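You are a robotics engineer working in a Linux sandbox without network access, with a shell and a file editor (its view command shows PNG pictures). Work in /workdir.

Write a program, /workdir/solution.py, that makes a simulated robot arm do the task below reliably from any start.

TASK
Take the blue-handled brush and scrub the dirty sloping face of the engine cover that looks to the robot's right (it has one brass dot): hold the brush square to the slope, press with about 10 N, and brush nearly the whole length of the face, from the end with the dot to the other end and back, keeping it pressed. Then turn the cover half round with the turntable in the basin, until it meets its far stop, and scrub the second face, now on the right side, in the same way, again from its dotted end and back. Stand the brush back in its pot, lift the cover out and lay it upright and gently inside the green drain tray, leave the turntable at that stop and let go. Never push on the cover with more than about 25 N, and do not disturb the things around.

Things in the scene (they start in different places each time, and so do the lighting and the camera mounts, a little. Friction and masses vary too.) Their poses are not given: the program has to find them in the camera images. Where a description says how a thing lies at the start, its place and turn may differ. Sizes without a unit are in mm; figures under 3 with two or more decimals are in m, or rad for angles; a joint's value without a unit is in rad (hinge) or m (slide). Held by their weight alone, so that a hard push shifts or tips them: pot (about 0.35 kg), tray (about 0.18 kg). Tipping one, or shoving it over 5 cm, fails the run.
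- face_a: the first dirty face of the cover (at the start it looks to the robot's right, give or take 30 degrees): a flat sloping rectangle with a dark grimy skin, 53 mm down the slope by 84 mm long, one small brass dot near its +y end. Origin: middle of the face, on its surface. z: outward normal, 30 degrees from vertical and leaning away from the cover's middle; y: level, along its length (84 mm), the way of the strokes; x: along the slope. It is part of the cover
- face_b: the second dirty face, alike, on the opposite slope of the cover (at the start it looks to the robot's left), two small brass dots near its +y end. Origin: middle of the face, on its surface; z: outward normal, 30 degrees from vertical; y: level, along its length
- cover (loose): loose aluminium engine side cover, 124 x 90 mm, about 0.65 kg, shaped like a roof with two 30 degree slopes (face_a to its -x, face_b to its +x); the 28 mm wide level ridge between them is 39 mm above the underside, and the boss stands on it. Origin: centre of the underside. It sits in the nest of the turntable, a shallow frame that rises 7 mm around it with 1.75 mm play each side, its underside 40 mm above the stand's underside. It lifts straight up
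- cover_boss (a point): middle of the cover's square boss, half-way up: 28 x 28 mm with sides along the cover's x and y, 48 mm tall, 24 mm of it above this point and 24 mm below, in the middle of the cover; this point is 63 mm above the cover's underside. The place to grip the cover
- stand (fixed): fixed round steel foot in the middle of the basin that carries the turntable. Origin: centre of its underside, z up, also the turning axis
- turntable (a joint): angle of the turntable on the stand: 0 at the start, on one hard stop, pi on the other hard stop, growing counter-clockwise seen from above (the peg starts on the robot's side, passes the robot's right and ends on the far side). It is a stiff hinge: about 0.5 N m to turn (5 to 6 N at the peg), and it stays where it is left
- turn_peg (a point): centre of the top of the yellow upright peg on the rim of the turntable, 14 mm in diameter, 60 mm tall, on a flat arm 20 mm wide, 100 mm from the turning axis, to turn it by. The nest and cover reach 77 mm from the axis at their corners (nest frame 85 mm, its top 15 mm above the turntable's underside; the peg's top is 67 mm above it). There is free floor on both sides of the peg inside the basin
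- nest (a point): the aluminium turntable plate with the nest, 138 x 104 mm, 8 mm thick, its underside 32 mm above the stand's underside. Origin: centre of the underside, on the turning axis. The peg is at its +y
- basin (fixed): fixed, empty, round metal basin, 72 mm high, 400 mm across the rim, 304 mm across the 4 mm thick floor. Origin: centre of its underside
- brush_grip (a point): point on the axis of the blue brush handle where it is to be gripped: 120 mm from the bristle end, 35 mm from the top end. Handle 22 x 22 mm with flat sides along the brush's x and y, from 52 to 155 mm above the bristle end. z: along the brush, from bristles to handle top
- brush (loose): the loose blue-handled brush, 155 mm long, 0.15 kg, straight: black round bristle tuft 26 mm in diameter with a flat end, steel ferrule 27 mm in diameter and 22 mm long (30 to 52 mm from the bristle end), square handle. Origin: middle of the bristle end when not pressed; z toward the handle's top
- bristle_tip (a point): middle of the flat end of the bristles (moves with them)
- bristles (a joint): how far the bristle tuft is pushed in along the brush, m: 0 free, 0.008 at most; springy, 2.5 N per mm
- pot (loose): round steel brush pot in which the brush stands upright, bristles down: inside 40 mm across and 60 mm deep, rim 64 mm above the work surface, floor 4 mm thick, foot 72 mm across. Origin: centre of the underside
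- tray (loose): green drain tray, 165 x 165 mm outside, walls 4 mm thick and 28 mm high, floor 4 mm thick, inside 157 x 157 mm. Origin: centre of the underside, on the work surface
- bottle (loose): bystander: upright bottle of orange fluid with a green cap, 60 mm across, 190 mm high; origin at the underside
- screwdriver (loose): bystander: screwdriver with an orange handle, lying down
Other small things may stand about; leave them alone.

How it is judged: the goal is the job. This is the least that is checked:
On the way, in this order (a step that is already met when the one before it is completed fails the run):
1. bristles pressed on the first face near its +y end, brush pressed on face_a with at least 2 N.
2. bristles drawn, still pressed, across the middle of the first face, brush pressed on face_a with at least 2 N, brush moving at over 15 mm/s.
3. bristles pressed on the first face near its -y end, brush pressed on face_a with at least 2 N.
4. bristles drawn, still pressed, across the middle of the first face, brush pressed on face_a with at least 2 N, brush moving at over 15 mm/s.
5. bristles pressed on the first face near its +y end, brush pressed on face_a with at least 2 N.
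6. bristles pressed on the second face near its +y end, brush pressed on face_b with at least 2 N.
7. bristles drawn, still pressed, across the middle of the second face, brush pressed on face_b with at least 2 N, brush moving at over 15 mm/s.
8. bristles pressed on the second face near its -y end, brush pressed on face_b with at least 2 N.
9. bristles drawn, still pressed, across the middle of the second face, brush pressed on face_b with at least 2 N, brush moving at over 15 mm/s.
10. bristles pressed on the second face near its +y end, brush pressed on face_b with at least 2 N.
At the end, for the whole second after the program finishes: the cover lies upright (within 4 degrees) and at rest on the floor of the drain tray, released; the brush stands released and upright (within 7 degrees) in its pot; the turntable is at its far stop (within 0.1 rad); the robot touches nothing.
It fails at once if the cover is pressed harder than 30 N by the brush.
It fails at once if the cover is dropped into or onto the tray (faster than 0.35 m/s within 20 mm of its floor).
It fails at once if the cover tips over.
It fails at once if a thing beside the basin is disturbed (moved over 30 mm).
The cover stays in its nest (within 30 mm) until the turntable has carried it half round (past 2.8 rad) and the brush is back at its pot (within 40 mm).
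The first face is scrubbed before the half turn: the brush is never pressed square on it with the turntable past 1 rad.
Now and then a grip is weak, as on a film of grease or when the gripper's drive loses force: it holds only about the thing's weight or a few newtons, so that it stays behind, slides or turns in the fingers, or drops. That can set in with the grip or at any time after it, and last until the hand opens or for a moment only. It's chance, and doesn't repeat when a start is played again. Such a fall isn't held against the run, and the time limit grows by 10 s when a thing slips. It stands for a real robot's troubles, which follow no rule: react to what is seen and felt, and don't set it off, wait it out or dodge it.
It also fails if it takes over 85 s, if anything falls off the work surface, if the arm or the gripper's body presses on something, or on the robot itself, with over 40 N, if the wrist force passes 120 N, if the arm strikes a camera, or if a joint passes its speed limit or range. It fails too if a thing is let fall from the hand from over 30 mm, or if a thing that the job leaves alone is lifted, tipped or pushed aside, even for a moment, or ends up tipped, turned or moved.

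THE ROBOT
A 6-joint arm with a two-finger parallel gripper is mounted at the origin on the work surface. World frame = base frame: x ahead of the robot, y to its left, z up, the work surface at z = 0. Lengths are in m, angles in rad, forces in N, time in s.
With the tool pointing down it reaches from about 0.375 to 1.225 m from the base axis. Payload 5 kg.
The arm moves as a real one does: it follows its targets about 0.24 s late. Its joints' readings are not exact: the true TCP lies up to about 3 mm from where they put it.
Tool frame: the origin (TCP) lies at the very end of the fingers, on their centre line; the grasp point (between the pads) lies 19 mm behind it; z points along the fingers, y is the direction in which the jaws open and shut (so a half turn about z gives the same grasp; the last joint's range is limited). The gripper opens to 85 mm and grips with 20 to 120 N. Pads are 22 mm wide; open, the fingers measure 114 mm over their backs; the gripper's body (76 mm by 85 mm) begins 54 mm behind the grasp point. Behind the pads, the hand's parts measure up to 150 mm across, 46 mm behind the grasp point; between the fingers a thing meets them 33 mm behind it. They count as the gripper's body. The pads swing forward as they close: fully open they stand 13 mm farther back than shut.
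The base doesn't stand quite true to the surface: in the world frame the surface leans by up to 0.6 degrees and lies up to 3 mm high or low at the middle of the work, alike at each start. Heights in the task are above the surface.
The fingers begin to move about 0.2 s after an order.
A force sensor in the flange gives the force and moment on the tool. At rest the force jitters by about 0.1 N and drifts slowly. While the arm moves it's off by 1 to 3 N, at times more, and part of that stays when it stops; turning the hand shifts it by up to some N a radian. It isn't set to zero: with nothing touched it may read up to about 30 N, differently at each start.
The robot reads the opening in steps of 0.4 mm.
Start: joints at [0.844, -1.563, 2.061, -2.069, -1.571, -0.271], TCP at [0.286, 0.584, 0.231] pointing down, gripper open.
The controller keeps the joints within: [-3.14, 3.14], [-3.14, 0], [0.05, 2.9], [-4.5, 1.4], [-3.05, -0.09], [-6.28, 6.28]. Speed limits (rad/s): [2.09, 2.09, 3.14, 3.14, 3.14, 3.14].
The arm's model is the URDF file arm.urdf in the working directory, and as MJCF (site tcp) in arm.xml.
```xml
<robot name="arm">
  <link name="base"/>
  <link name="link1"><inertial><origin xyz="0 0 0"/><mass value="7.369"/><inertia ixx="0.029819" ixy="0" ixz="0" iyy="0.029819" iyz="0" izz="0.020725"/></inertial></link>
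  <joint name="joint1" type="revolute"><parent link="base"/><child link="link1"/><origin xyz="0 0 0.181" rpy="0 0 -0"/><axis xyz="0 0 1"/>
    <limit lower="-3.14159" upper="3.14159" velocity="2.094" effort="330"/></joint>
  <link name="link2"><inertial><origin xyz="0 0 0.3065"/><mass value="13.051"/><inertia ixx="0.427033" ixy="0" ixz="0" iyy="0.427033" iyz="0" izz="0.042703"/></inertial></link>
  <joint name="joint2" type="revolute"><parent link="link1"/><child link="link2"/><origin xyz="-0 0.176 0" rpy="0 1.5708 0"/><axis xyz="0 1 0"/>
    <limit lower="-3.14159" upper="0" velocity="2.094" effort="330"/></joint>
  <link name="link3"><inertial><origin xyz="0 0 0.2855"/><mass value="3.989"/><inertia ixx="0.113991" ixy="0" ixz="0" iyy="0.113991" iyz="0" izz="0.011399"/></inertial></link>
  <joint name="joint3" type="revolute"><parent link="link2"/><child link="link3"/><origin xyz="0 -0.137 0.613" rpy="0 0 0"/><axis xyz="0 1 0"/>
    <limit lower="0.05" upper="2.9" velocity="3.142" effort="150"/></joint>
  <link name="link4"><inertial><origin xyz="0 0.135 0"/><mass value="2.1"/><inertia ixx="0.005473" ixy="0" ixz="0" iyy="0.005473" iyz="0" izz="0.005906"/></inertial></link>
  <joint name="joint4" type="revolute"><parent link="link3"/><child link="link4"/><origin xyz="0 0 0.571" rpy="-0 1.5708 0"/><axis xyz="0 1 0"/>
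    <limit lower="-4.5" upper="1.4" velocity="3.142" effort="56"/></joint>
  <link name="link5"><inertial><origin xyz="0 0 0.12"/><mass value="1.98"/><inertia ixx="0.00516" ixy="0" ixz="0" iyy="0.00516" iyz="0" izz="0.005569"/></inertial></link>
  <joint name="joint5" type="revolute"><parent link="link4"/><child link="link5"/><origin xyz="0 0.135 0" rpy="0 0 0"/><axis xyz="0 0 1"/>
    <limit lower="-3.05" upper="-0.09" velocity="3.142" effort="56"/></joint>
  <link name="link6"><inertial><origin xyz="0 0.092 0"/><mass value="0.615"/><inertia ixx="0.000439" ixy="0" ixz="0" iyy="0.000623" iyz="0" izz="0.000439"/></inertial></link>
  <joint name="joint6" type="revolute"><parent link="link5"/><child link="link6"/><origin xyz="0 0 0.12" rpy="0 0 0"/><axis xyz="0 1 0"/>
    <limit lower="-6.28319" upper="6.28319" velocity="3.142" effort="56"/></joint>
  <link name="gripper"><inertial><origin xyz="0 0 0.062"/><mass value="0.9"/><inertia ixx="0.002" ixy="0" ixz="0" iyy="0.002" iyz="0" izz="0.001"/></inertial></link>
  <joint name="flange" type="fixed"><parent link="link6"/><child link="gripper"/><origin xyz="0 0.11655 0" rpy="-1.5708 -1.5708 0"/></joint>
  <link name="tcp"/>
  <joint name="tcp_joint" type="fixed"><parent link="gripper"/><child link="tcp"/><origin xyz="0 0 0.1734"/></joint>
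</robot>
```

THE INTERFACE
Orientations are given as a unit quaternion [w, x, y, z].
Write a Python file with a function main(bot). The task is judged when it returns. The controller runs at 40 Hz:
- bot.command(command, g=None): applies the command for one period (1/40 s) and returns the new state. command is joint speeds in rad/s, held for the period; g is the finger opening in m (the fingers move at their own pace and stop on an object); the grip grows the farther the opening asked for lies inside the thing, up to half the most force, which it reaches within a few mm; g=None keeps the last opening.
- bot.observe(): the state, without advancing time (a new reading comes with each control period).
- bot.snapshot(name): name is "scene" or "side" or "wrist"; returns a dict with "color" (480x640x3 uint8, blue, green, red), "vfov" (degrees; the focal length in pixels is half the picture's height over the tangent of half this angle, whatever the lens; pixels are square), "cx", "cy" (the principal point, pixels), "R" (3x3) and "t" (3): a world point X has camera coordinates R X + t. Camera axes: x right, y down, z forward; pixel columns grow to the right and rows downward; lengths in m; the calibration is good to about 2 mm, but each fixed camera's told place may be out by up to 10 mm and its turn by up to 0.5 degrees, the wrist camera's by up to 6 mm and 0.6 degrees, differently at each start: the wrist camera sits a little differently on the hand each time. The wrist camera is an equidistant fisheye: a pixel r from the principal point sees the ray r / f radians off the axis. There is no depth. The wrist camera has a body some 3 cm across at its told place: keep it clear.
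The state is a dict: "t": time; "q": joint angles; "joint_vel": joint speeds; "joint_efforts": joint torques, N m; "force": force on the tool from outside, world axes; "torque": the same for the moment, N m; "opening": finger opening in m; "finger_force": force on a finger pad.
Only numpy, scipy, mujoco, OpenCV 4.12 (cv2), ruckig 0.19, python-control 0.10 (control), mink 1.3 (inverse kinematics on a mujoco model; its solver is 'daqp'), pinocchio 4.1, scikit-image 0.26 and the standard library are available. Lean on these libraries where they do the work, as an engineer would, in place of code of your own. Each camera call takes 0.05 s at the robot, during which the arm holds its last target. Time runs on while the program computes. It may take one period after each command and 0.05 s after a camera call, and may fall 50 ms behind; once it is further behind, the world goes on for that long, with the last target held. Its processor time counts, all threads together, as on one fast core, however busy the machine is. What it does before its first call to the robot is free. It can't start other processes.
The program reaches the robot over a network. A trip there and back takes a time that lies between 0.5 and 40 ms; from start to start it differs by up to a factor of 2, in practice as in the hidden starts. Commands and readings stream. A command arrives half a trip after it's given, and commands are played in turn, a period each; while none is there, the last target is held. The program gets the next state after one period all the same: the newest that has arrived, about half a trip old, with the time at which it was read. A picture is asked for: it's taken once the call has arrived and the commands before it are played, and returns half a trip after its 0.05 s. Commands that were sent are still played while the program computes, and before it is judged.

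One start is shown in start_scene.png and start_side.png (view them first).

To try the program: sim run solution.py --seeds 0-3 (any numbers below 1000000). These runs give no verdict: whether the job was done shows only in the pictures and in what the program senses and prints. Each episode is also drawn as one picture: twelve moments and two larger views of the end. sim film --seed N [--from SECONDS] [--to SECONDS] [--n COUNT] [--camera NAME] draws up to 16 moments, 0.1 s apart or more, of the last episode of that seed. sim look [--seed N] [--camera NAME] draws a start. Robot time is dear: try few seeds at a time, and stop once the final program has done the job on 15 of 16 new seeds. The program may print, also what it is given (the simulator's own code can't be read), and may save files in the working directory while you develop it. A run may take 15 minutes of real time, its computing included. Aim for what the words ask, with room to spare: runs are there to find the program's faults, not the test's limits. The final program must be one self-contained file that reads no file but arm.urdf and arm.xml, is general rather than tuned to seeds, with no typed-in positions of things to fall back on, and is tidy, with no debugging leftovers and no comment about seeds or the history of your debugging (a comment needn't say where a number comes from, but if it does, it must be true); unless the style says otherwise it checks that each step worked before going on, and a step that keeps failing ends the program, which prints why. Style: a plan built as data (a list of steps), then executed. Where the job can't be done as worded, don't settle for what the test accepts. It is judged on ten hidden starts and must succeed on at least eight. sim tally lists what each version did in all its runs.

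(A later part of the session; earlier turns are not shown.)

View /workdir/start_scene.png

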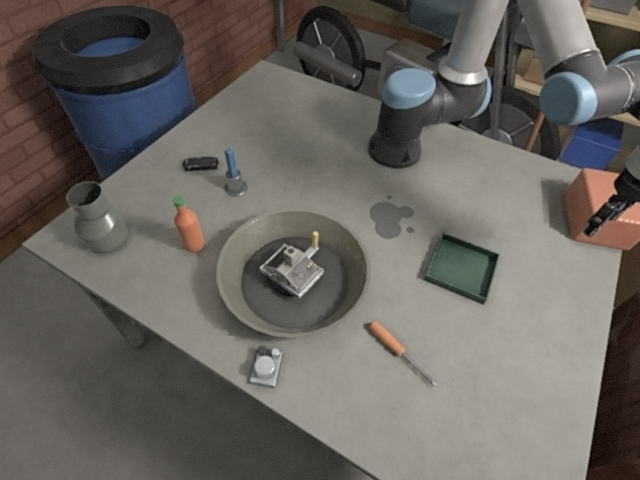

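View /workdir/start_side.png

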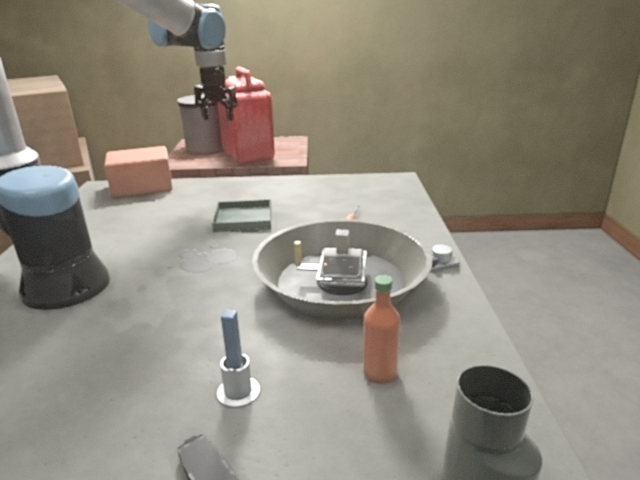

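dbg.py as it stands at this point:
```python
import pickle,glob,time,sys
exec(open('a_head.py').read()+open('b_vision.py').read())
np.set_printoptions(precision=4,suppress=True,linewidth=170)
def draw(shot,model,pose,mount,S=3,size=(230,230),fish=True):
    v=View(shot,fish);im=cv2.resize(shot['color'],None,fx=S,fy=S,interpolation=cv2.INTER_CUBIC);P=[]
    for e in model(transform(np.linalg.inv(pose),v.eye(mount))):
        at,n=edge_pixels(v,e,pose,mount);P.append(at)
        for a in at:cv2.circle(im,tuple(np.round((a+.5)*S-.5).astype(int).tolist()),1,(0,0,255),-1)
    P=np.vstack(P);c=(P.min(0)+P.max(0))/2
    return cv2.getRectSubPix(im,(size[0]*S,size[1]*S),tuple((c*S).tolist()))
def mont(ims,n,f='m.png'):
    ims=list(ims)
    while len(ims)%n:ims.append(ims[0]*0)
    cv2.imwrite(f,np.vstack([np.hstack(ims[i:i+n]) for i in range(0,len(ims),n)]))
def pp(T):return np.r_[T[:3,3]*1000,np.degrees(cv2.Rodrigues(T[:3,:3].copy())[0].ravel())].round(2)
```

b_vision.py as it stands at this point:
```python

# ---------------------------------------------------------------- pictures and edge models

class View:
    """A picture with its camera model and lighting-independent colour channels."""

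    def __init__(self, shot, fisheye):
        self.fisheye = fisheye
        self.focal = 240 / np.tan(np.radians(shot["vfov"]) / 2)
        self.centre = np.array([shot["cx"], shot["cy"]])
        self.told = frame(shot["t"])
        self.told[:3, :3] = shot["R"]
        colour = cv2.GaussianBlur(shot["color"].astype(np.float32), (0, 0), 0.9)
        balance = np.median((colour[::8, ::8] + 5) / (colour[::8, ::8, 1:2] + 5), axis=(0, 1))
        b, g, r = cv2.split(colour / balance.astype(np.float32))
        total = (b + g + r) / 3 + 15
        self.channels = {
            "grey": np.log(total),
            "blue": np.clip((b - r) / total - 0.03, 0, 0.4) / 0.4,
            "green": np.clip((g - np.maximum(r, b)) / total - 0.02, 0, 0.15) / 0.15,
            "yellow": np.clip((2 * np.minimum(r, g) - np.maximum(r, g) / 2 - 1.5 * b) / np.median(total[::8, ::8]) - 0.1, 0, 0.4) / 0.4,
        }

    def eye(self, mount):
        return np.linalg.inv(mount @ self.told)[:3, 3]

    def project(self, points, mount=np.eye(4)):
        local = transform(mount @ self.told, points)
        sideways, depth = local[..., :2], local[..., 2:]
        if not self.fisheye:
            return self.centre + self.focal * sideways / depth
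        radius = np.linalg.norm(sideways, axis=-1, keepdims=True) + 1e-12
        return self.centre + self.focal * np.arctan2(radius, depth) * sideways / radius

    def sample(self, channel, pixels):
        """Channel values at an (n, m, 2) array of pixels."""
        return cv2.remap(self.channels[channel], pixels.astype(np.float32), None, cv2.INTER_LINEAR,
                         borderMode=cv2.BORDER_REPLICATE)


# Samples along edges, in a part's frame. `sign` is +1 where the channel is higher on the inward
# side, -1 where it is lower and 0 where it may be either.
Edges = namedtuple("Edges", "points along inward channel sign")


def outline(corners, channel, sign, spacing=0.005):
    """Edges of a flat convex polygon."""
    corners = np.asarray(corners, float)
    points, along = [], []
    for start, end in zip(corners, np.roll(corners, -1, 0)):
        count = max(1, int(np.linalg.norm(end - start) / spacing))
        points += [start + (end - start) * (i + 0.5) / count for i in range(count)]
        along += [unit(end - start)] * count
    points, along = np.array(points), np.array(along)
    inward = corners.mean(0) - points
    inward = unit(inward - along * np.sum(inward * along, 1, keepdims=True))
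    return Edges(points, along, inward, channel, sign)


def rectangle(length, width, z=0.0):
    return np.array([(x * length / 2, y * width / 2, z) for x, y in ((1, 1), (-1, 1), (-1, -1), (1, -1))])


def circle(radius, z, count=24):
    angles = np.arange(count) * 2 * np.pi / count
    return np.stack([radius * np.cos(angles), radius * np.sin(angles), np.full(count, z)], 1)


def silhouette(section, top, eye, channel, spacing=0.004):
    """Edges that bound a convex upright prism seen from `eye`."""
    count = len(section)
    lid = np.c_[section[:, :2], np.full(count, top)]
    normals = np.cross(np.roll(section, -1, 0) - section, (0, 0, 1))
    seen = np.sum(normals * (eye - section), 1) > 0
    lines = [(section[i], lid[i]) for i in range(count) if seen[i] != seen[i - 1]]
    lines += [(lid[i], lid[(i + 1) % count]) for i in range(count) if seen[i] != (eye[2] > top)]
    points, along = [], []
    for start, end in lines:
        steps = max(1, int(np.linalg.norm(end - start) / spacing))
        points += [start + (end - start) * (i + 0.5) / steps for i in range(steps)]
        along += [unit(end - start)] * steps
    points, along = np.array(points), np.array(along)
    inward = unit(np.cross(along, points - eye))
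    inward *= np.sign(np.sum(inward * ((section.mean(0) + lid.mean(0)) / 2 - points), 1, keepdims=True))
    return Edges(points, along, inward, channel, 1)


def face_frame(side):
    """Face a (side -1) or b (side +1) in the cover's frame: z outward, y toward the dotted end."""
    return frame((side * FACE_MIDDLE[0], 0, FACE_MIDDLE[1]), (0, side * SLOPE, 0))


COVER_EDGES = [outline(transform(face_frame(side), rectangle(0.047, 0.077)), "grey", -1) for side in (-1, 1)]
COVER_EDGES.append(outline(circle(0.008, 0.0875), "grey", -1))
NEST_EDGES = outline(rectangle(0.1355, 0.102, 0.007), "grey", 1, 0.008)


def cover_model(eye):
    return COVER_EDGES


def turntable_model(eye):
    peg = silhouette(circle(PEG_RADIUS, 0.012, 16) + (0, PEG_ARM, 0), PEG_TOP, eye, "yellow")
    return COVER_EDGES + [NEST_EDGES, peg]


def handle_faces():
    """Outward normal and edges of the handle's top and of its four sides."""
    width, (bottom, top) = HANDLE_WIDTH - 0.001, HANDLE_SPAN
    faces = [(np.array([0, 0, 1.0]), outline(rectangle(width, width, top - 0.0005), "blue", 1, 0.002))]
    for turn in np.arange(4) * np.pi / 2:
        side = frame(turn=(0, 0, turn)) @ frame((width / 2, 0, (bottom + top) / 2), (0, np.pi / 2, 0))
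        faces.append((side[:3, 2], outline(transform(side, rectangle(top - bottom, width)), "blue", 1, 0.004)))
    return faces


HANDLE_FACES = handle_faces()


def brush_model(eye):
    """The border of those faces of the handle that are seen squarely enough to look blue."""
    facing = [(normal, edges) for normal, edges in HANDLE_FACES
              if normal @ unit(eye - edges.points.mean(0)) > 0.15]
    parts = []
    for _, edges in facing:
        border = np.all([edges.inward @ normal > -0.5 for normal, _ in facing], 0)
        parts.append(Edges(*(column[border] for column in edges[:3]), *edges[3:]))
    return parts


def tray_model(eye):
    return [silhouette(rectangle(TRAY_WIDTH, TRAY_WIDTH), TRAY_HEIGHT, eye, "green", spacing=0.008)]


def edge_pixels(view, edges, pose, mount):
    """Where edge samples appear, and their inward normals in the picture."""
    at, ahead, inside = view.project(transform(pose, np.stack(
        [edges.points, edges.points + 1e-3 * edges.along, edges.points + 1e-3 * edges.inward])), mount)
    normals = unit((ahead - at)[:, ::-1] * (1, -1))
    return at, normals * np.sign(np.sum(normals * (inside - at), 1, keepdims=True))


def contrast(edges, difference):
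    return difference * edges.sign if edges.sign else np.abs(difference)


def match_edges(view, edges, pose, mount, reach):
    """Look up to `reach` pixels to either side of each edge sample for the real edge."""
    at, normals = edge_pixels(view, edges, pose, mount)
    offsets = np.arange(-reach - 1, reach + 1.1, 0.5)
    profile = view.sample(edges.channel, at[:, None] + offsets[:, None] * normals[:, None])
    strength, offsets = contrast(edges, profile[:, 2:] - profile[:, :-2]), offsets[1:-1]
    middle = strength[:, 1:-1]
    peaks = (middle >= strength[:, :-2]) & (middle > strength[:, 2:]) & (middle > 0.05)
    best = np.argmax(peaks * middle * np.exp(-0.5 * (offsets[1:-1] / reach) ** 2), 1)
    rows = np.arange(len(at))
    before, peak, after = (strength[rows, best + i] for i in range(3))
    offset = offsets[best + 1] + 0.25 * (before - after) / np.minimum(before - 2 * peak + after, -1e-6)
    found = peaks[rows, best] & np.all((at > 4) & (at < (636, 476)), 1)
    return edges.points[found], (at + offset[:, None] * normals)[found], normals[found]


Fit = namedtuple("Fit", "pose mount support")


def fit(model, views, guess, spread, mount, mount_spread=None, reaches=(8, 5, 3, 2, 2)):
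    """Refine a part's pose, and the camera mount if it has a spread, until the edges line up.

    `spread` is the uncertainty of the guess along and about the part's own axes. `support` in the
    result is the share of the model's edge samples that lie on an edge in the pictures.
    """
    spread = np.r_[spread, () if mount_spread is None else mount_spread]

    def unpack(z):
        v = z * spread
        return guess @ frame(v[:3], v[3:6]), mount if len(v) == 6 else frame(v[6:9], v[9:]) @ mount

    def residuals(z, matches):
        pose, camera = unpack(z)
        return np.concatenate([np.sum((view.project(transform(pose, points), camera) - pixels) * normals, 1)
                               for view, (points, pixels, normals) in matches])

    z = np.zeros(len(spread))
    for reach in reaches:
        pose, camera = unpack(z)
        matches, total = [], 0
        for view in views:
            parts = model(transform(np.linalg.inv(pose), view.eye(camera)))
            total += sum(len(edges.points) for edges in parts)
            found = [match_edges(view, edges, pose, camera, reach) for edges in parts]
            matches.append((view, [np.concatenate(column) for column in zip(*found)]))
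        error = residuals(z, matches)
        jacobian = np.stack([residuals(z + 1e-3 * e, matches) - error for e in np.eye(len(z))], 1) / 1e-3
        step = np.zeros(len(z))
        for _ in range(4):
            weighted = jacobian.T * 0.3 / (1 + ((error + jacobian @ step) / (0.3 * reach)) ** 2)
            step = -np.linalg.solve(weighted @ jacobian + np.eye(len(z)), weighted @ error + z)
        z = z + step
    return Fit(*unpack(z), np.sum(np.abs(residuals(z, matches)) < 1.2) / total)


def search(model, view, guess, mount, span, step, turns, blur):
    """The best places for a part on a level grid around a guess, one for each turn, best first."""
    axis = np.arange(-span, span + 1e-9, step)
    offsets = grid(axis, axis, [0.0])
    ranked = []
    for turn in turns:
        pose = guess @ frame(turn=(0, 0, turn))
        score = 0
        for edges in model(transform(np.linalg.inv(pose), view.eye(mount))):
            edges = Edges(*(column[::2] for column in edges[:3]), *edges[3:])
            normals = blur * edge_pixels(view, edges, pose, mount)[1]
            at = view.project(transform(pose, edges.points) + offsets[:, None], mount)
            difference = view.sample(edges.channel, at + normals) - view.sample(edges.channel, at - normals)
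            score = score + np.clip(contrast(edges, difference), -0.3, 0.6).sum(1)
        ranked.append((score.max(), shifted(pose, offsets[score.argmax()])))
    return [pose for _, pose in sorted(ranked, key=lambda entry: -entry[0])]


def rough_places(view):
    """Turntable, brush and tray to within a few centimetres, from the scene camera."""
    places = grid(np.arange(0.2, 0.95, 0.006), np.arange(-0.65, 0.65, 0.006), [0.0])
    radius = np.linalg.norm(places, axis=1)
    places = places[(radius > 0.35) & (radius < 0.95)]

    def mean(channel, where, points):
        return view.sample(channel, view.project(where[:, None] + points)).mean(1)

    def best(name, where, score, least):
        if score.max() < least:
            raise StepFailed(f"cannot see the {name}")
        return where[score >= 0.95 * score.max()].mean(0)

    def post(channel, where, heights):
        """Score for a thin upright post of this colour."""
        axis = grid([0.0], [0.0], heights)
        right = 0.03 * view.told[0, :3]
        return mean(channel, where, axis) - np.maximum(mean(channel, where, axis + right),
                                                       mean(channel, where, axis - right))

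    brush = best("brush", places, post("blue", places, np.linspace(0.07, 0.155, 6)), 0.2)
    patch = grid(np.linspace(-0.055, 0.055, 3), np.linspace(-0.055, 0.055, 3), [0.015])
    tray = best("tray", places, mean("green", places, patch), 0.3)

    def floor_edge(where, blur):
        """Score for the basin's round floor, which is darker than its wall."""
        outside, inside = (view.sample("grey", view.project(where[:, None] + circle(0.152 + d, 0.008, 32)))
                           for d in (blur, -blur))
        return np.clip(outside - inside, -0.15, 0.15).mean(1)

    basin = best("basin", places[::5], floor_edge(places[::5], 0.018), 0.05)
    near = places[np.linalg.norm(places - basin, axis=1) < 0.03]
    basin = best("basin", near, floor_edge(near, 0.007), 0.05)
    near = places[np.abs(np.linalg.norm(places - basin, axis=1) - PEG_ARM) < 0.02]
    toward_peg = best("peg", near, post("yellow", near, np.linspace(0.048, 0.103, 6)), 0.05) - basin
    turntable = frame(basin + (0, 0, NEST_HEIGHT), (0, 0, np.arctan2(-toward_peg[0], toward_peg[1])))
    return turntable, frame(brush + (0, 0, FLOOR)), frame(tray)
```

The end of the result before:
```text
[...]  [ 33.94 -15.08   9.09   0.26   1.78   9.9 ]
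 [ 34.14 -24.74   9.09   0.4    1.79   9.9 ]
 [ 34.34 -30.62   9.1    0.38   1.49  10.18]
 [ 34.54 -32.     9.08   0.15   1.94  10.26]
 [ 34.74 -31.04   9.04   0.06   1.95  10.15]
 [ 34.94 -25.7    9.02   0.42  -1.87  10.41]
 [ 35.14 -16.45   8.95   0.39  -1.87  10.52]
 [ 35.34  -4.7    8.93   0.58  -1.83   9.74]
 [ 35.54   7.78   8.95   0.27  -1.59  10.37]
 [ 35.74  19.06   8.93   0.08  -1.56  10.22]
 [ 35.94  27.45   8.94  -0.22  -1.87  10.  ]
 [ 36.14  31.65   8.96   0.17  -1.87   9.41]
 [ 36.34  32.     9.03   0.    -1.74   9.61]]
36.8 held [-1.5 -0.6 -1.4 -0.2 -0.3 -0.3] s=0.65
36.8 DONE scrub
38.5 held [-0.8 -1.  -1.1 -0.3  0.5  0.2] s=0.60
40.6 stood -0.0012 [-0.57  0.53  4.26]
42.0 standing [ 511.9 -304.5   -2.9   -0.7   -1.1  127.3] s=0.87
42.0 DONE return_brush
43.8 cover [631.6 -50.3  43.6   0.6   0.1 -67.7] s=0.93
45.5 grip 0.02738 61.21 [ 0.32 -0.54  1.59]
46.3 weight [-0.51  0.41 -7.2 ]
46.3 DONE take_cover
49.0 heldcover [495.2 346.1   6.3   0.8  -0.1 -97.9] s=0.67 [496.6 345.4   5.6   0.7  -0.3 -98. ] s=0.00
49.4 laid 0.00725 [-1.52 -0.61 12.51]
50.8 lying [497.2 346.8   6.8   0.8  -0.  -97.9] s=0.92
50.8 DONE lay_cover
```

```bash
cd /workdir; cat > t.py <<'E'
from dbg import *
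exec(open('c_arm.py').read())
o=pickle.load(open('d/r_244807_0.pkl','rb'))
mont([s['color'] for s in o['shots'] if s['n']=='wrist'][2:],4)
class B:
    def observe(s):return o['log'][0][0]
A=Arm(B())
for st,c,g in o['log']:
    if 48.3<st['t']<49.8:print(round(st['t'],2),A.forward(st['q'])[:3,3]*1000,st['force'],st['finger_force'])
E
python3 t.py
```

View /workdir/m.png

View /workdir/pics/film_21_1.png

```text
48.31 [491.5049 342.6447 135.3418] [ 0.0267  4.9071 -7.3742] 60.22921800613403
48.33 [491.4609 342.8708 131.0333] [ 0.2525  4.5203 -6.8697] 60.22967576980591
48.36 [491.4519 343.0854 126.2298] [ 0.3782  5.3138 -7.9277] 60.229657888412476
48.38 [491.4187 343.1996 120.8884] [-0.0022  6.2963 -8.0754] 60.23029088973999
48.41 [491.3897 343.3181 115.2311] [ 0.642   5.2213 -7.4396] 60.23068428039551
48.43 [491.3587 343.3562 109.256 ] [-0.3782  4.9337 -8.5023] 60.23179650306702
48.46 [491.3112 343.4182 103.1052] [-0.0486  4.4018 -8.3827] 60.23218631744385
48.48 [491.2256 343.4438  96.8381] [-0.1284  4.9218 -8.7071] 60.23326635360718
48.51 [491.1552 343.4237  90.6456] [ 0.2656  5.9604 -9.1931] 60.23391366004944
48.53 [491.0921 343.4159  84.6208] [ 1.3422  4.7589 -9.3697] 60.2339243888855
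48.56 [491.0184 343.4214  78.8964] [ 1.632   4.1841 -9.9712] 60.23359179496765
48.58 [490.8865 343.4038  73.4547] [  1.3958   4.3654 -10.3068] 60.23298740386963
48.61 [490.7802 343.3559  68.4934] [  0.332    4.0946 -10.5508] 60.232590436935425
48.63 [490.7101 343.3101  64.0853] [ -0.7495   4.7844 -10.9929] 60.23213982582092
48.66 [490.5483 343.269   60.1435] [  0.2202   5.0479 -11.5123] 60.23152470588684
48.68 [490.5714 343.2919  56.9848] [  0.8919   4.5004 -12.0278] 60.23126006126404
48.71 [490.4853 343.2661  54.3455] [-2.3325  2.6111 -4.0188] 61.173051595687866
48.73 [491.0752 343.4201  52.9466] [-7.5303  0.8776 65.0208] 69.0031385421753
48.76 [492.6984 344.0331  52.9969] [-10.867   -0.3043  72.2545] 70.53470134735107
48.78 [493.7574 344.4127  52.9005] [-14.8779  -1.7393  84.1641] 72.22449660301208
48.81 [494.4759 344.6496  52.8804] [-11.3304  -1.5648  73.4741] 70.5178427696228
48.83 [494.9209 344.8305  52.7817] [-14.5578  -1.9061  84.852 ] 71.67153596878052
48.86 [495.2862 344.9563  52.7636] [-18.1052  -3.1497  94.8004] 73.06801915168762
48.88 [495.5078 345.0302  52.7735] [-18.9602  -3.0964  97.4601] 73.71442079544067
48.91 [495.6933 345.0919  52.7538] [-18.7757  -3.0993  98.029 ] 73.85793685913086
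48.93 [495.7758 345.1544  52.7245] [-19.0424  -3.1201  98.6154] 73.96178126335144
48.96 [495.8898 345.163   52.6767] [-20.1957  -2.9688  99.7368] 74.38705086708069
48.98 [495.9676 345.1921  52.6575] [-20.299   -3.5783  96.855 ] 73.69207978248596
49.01 [495.9806 345.1801  52.6408] [-20.7236  -4.3154  99.8321] 73.6453127861023
49.1 [495.999  345.221   52.6495] [-22.0229  -5.0892 101.8715] 73.87767791748047
49.12 [495.994  345.2338  52.6358] [-22.1862  -5.1616 102.1298] 73.91927361488342
49.15 [496.0312 345.2361  52.6674] [-22.6487  -5.3738 102.5753] 73.98723006248474
49.17 [496.0469 345.2626  52.6241] [-19.1779  -3.3914 100.4152] 74.15761113166809
49.2 [496.1894 345.2754  52.644 ] [-20.1189  -4.0152 102.5854] 74.4560980796814
49.23 [496.2465 345.3174  52.5896] [-20.1745  -3.6902 104.8716] 74.75736737251282
49.25 [496.3554 345.3396  52.5854] [-20.8261  -4.0539 107.5602] 75.08331298828125
49.27 [496.4295 345.3593  52.5438] [-21.3737  -3.9381 109.8335] 75.3941023349762
49.3 [496.5329 345.3968  52.5142] [-21.3806  -4.1702 110.5887] 75.49902319908142
49.33 [496.6079 345.4256  52.5376] [-21.4642  -4.0157 110.8827] 75.56739807128906
49.35 [496.6277 345.4394  52.5147] [-21.7124  -4.1671 111.2345] 75.61453342437744
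49.38 [496.6895 345.4547  52.5238] [-21.5722  -4.0675 111.4181] 75.64243912696838
49.4 [496.6861 345.4548  52.5182] [-21.5816  -4.1723 111.5389] 75.66269159317017
49.42 [496.7074 345.4769  52.5138] [-21.5941  -4.342  111.8689] 75.67570567131042
49.45 [496.7245 345.4913  52.5626] [-21.7531  -4.2771 111.8398] 75.68857669830322
49.48 [496.7447 345.4638  52.5562] [-21.6309  -4.1397 111.8713] 75.6927752494812
49.5 [496.7108 345.4674  52.5168] [-21.7599  -4.2083 111.8935] 75.69585800170898
49.52 [496.7435 345.493   52.5484] [-21.8336  -4.3228 111.8997] 75.70148706436157
49.55 [496.7085 345.4793  52.5272] [-21.8047  -4.2254 112.2119] 75.70517778396606
49.58 [496.7324 345.4987  52.5476] [-21.6828  -4.2184 111.9999] 75.70831775665283
49.6 [496.7134 345.5092  52.5228] [-21.7705  -4.1816 111.8265] 75.70825695991516
49.62 [496.7221 345.4708  52.5063] [ 8.762   7.4929 38.9939] 20.651606619358063
49.65 [495.469  345.0461  51.1621] [-1.2322  3.013  -4.75  ] 0.0
49.67 [493.5416 344.3898  49.3869] [-0.8723  3.4591 -4.5454] 0.0
49.7 [492.3274 343.9831  48.2062] [ 0.0804  3.6599 -3.7929] 0.0
49.73 [491.7015 343.7566  47.5379] [ 0.2163  4.1797 -2.789 ] 0.0
49.75 [491.4381 343.6434  47.1851] [ 0.6817  4.1286 -2.2334] 0.0
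49.77 [491.2853 343.623   46.982 ] [ 1.0408  4.4291 -2.0319] 0.0
```

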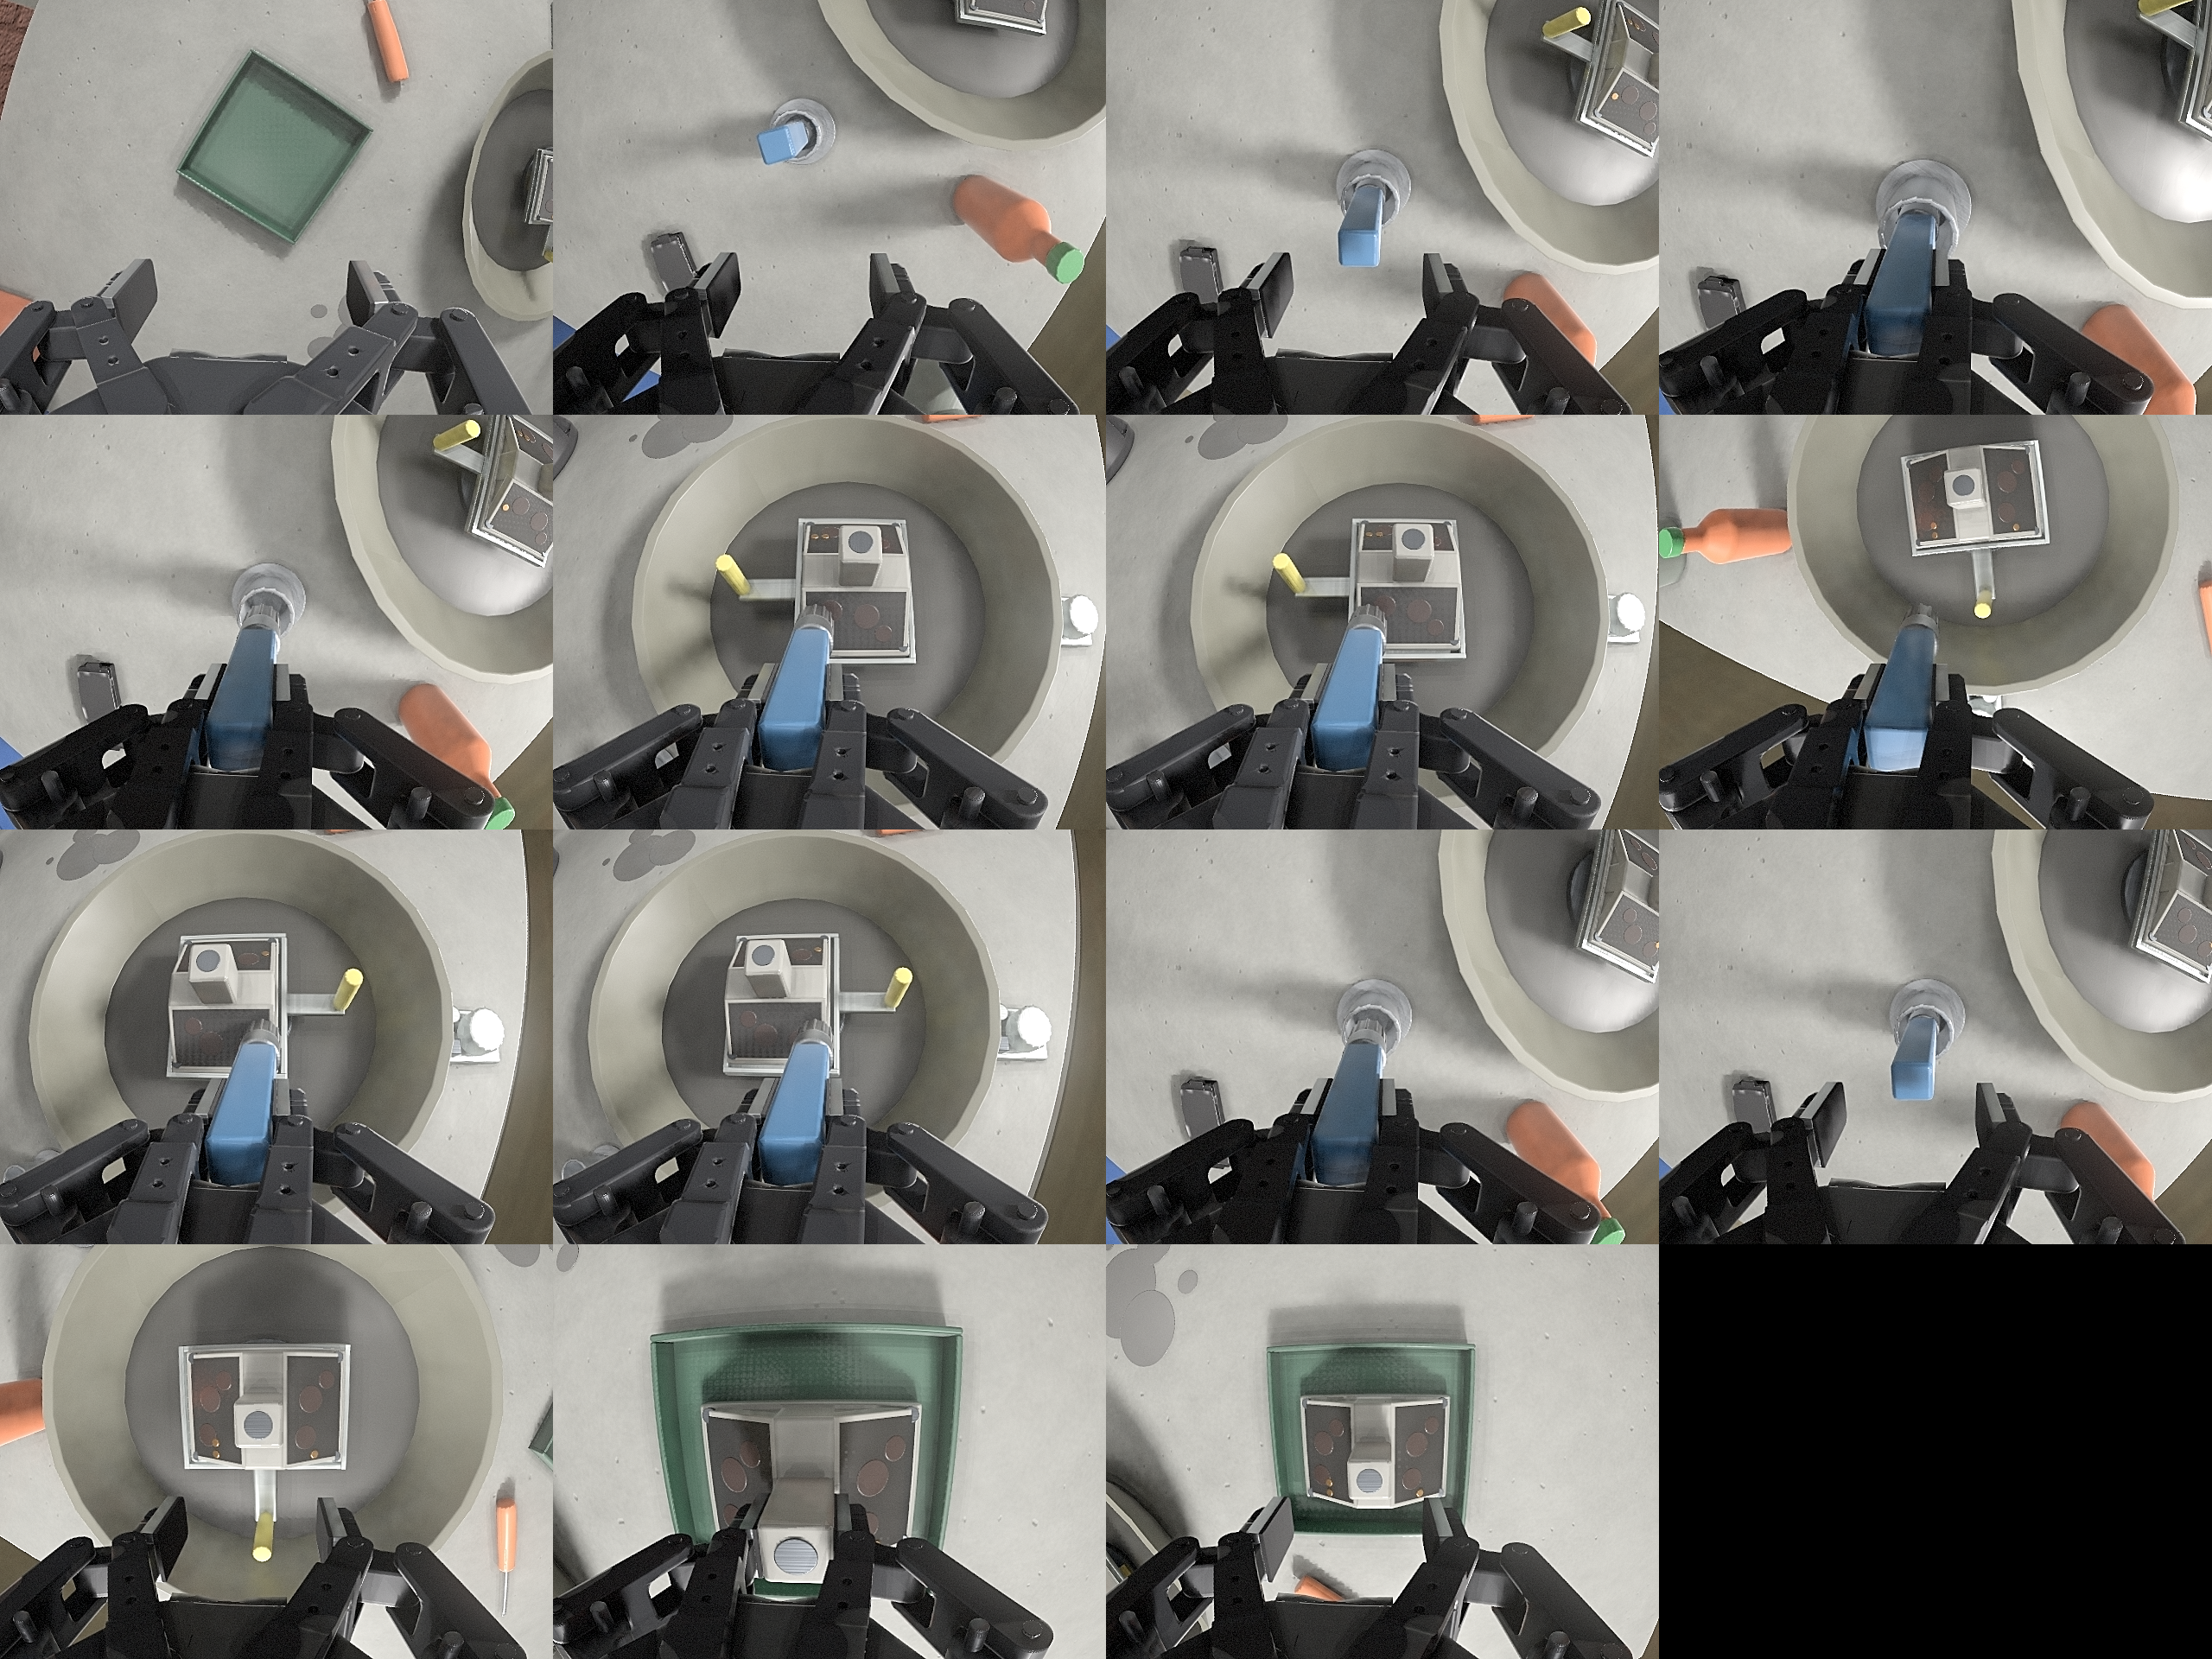

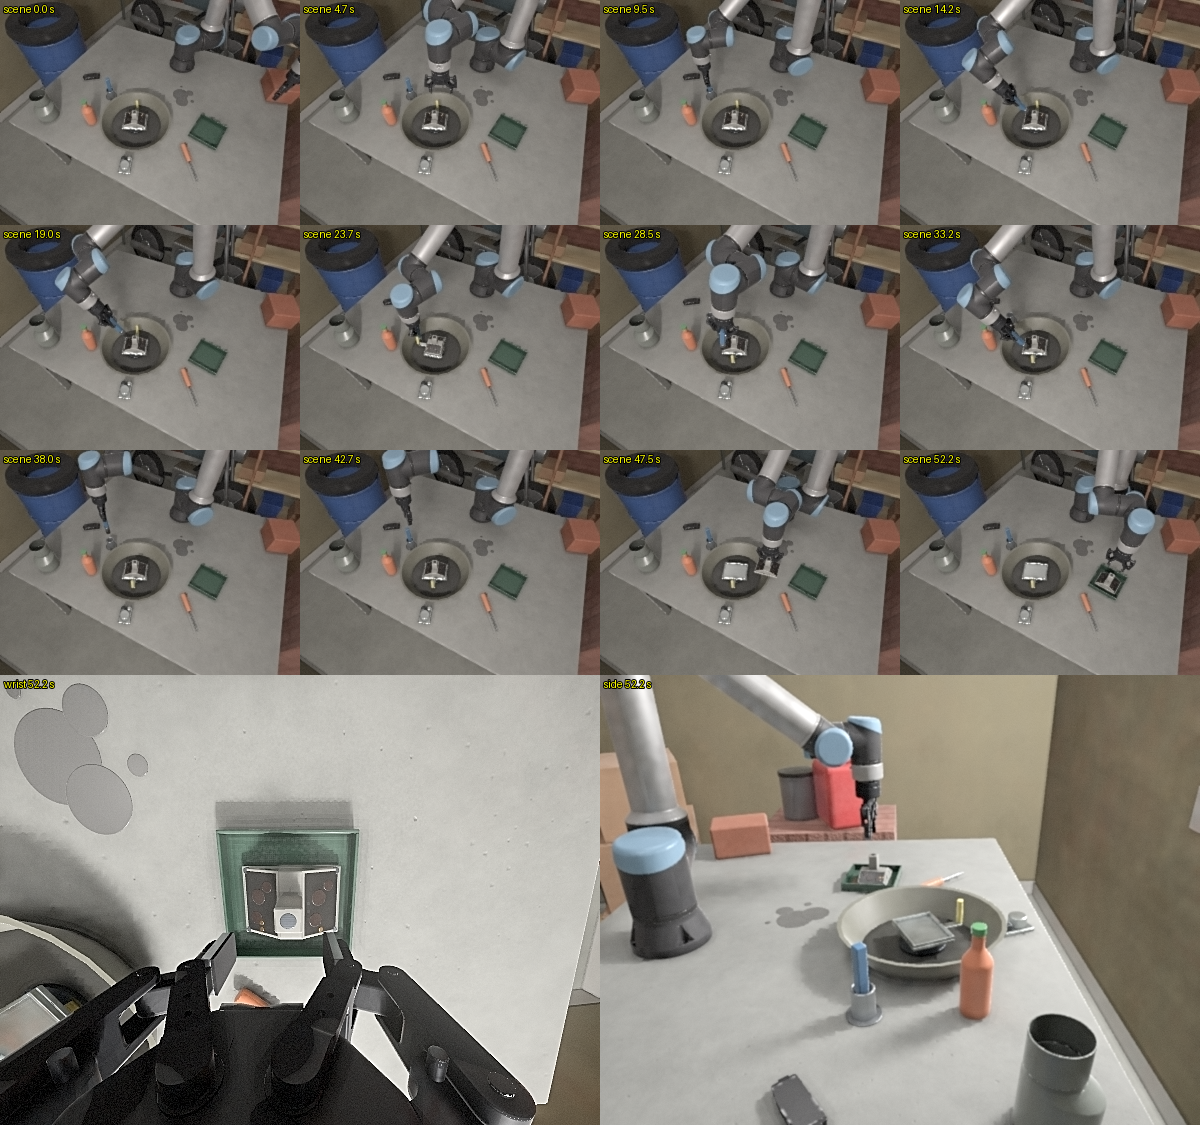

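```bash
cd /workdir; python3 - <<'E'
s=open('b_vision.py').read()
a=s.index('def fit(');b=s.index('def search(')
s=s[:a]+'''def fit(model, views, guess, spread, mount, mount_spread=(), reaches=(8, 5, 3, 2, 2), shrink=0.0):
    """Refine a part's pose, and the camera mount if it has a spread, until the edges line up.

    `spread` is the uncertainty of the guess along and about the part's own axes, and `shrink` that of
    the outline's size: colour fades toward a part's edges, which makes it look smaller than it is.
    `support` in the result is the share of the model's edge samples that lie on an edge.
    """
    spread = np.r_[shrink, spread, mount_spread]

    def unpack(z):
        v = z * spread
        return v[0], guess @ frame(v[1:4], v[4:7]), frame(v[7:10], v[10:]) @ mount if len(v) > 7 else mount

    def residuals(z, matches):
        inset, pose, camera = unpack(z)
        return np.concatenate([
            np.sum((view.project(transform(pose, points + inset * inward), camera) - pixels) * normals, 1)
            for view, (points, inward, pixels, normals) in matches])

    z = np.zeros(len(spread))
    for reach in reaches:
        inset, pose, camera = unpack(z)
        matches, total = [], 0
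        for view in views:
            parts = model(transform(np.linalg.inv(pose), view.eye(camera)))
            total += sum(len(edges.points) for edges in parts)
            found = [match_edges(view, edges, inset, pose, camera, reach) for edges in parts]
            matches.append((view, [np.concatenate(column) for column in zip(*found)]))
        error = residuals(z, matches)
        jacobian = np.stack([residuals(z + 1e-3 * e, matches) - error for e in np.eye(len(z))], 1) / 1e-3
        step = np.zeros(len(z))
        for _ in range(4):
            weighted = jacobian.T * 0.3 / (1 + ((error + jacobian @ step) / (0.3 * reach)) ** 2)
            step = -np.linalg.solve(weighted @ jacobian + np.eye(len(z)), weighted @ error + z)
        z = z + step
    return Fit(*unpack(z)[1:], np.sum(np.abs(residuals(z, matches)) < 1.2) / total)


'''+s[b:]
s=s.replace('''def match_edges(view, edges, pose, mount, reach):''','def match_edges(view, edges, inset, pose, mount, reach):')
s=s.replace('''    at, normals = edge_pixels(view, edges, pose, mount)
    offsets''','''    at, normals = edge_pixels(view, edges._replace(points=edges.points + inset * edges.inward), pose, mount)
    offsets''').replace("return edges.points[found], (at","return edges.points[found], edges.inward[found], (at")
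s=s.replace('''def tray_model''','''POT_EDGES = [outline(circle(radius, z, 32), "grey", sign) for radius, z, sign in
             ((0.036, 0.0, 0), (0.023, POT_RIM - FLOOR, 1), (0.020, POT_RIM - FLOOR, -1))]


def pot_model(eye):
    """In the frame of a brush that stands in the pot's middle."""
    return POT_EDGES


def tray_model''')
open('b_vision.py','w').write(s)
E
cat > t.py <<'E'
from dbg import *
o=pickle.load(open('d/r_244807_0.pkl','rb'));S=[s for s in o['shots'] if s['n']=='wrist'];V=[View(s,True) for s in S]
m=frame(np.array([-4,2.6,.7])/1000,np.radians([-.1,-.1,0]));ON=[0.01, 0.01, 0.003, 0.006, 0.006, 0.2]
T=frame((.491,.344,0),(0,0,np.radians(82)));ims=[]
for ii in([2],[2,15],[2,16],[15,16]):
    r=fit(tray_model,[V[i] for i in ii],T,ON,m,shrink=.002);print(ii,pp(r.pose),r.support)
ims+=[draw(S[i],tray_model,r.pose,m,2,(400,300)) for i in(2,15,16)]
T=frame((.509,-.305,.004),(0,0,np.radians(127)))
for ii in([3],[4],[3,4],[3,4,13]):
    r=fit(brush_model,[V[i] for i in ii],T,ON,m,shrink=.001);print(ii,pp(r.pose),r.support)
    p=fit(pot_model,[V[i] for i in ii],r.pose,ON,m,reaches=(4,3,2,2));print('pot',pp(p.pose),p.support)
ims+=[draw(S[i],lambda e:pot_model(e),p.pose,m,4,(200,150)) for i in(3,4)]+[draw(S[4],brush_model,r.pose,m,4,(200,150))]
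mont(ims,3)
E
python3 t.py
```

View /workdir/m.png

```text
[2] [492.53 344.25  -1.26  -0.01  -0.01  82.15] 1.0
[2, 15] [490.24 344.06   2.04   0.04   0.04  82.2 ] 0.6875
[2, 16] [490.34 342.8   -0.2    0.    -0.04  82.18] 0.84375
[15, 16] [490.61 344.02   1.02   0.05   0.16  82.16] 0.65
[3] [ 509.68 -304.28    3.94    0.01    0.01  127.48] 0.875
pot [ 510.57 -304.33    3.74   -0.08   -0.05  127.48] 0.5625
[4] [ 509.43 -303.8     2.98   -0.22   -0.08  126.18] 0.8588235294117647
pot [ 510.35 -303.65    3.15   -0.25   -0.11  126.18] 0.5625
[3, 4] [ 509.39 -304.48    1.68   -0.13   -0.05  125.74] 0.72
pot [ 510.5  -304.04    1.31   -0.13   -0.14  125.73] 0.5833333333333334
[3, 4, 13] [ 509.82 -304.17    1.54   -0.28   -0.2   126.51] 0.7761904761904762
pot [ 510.55 -303.92    1.63   -0.27   -0.26  126.5 ] 0.5520833333333334
```

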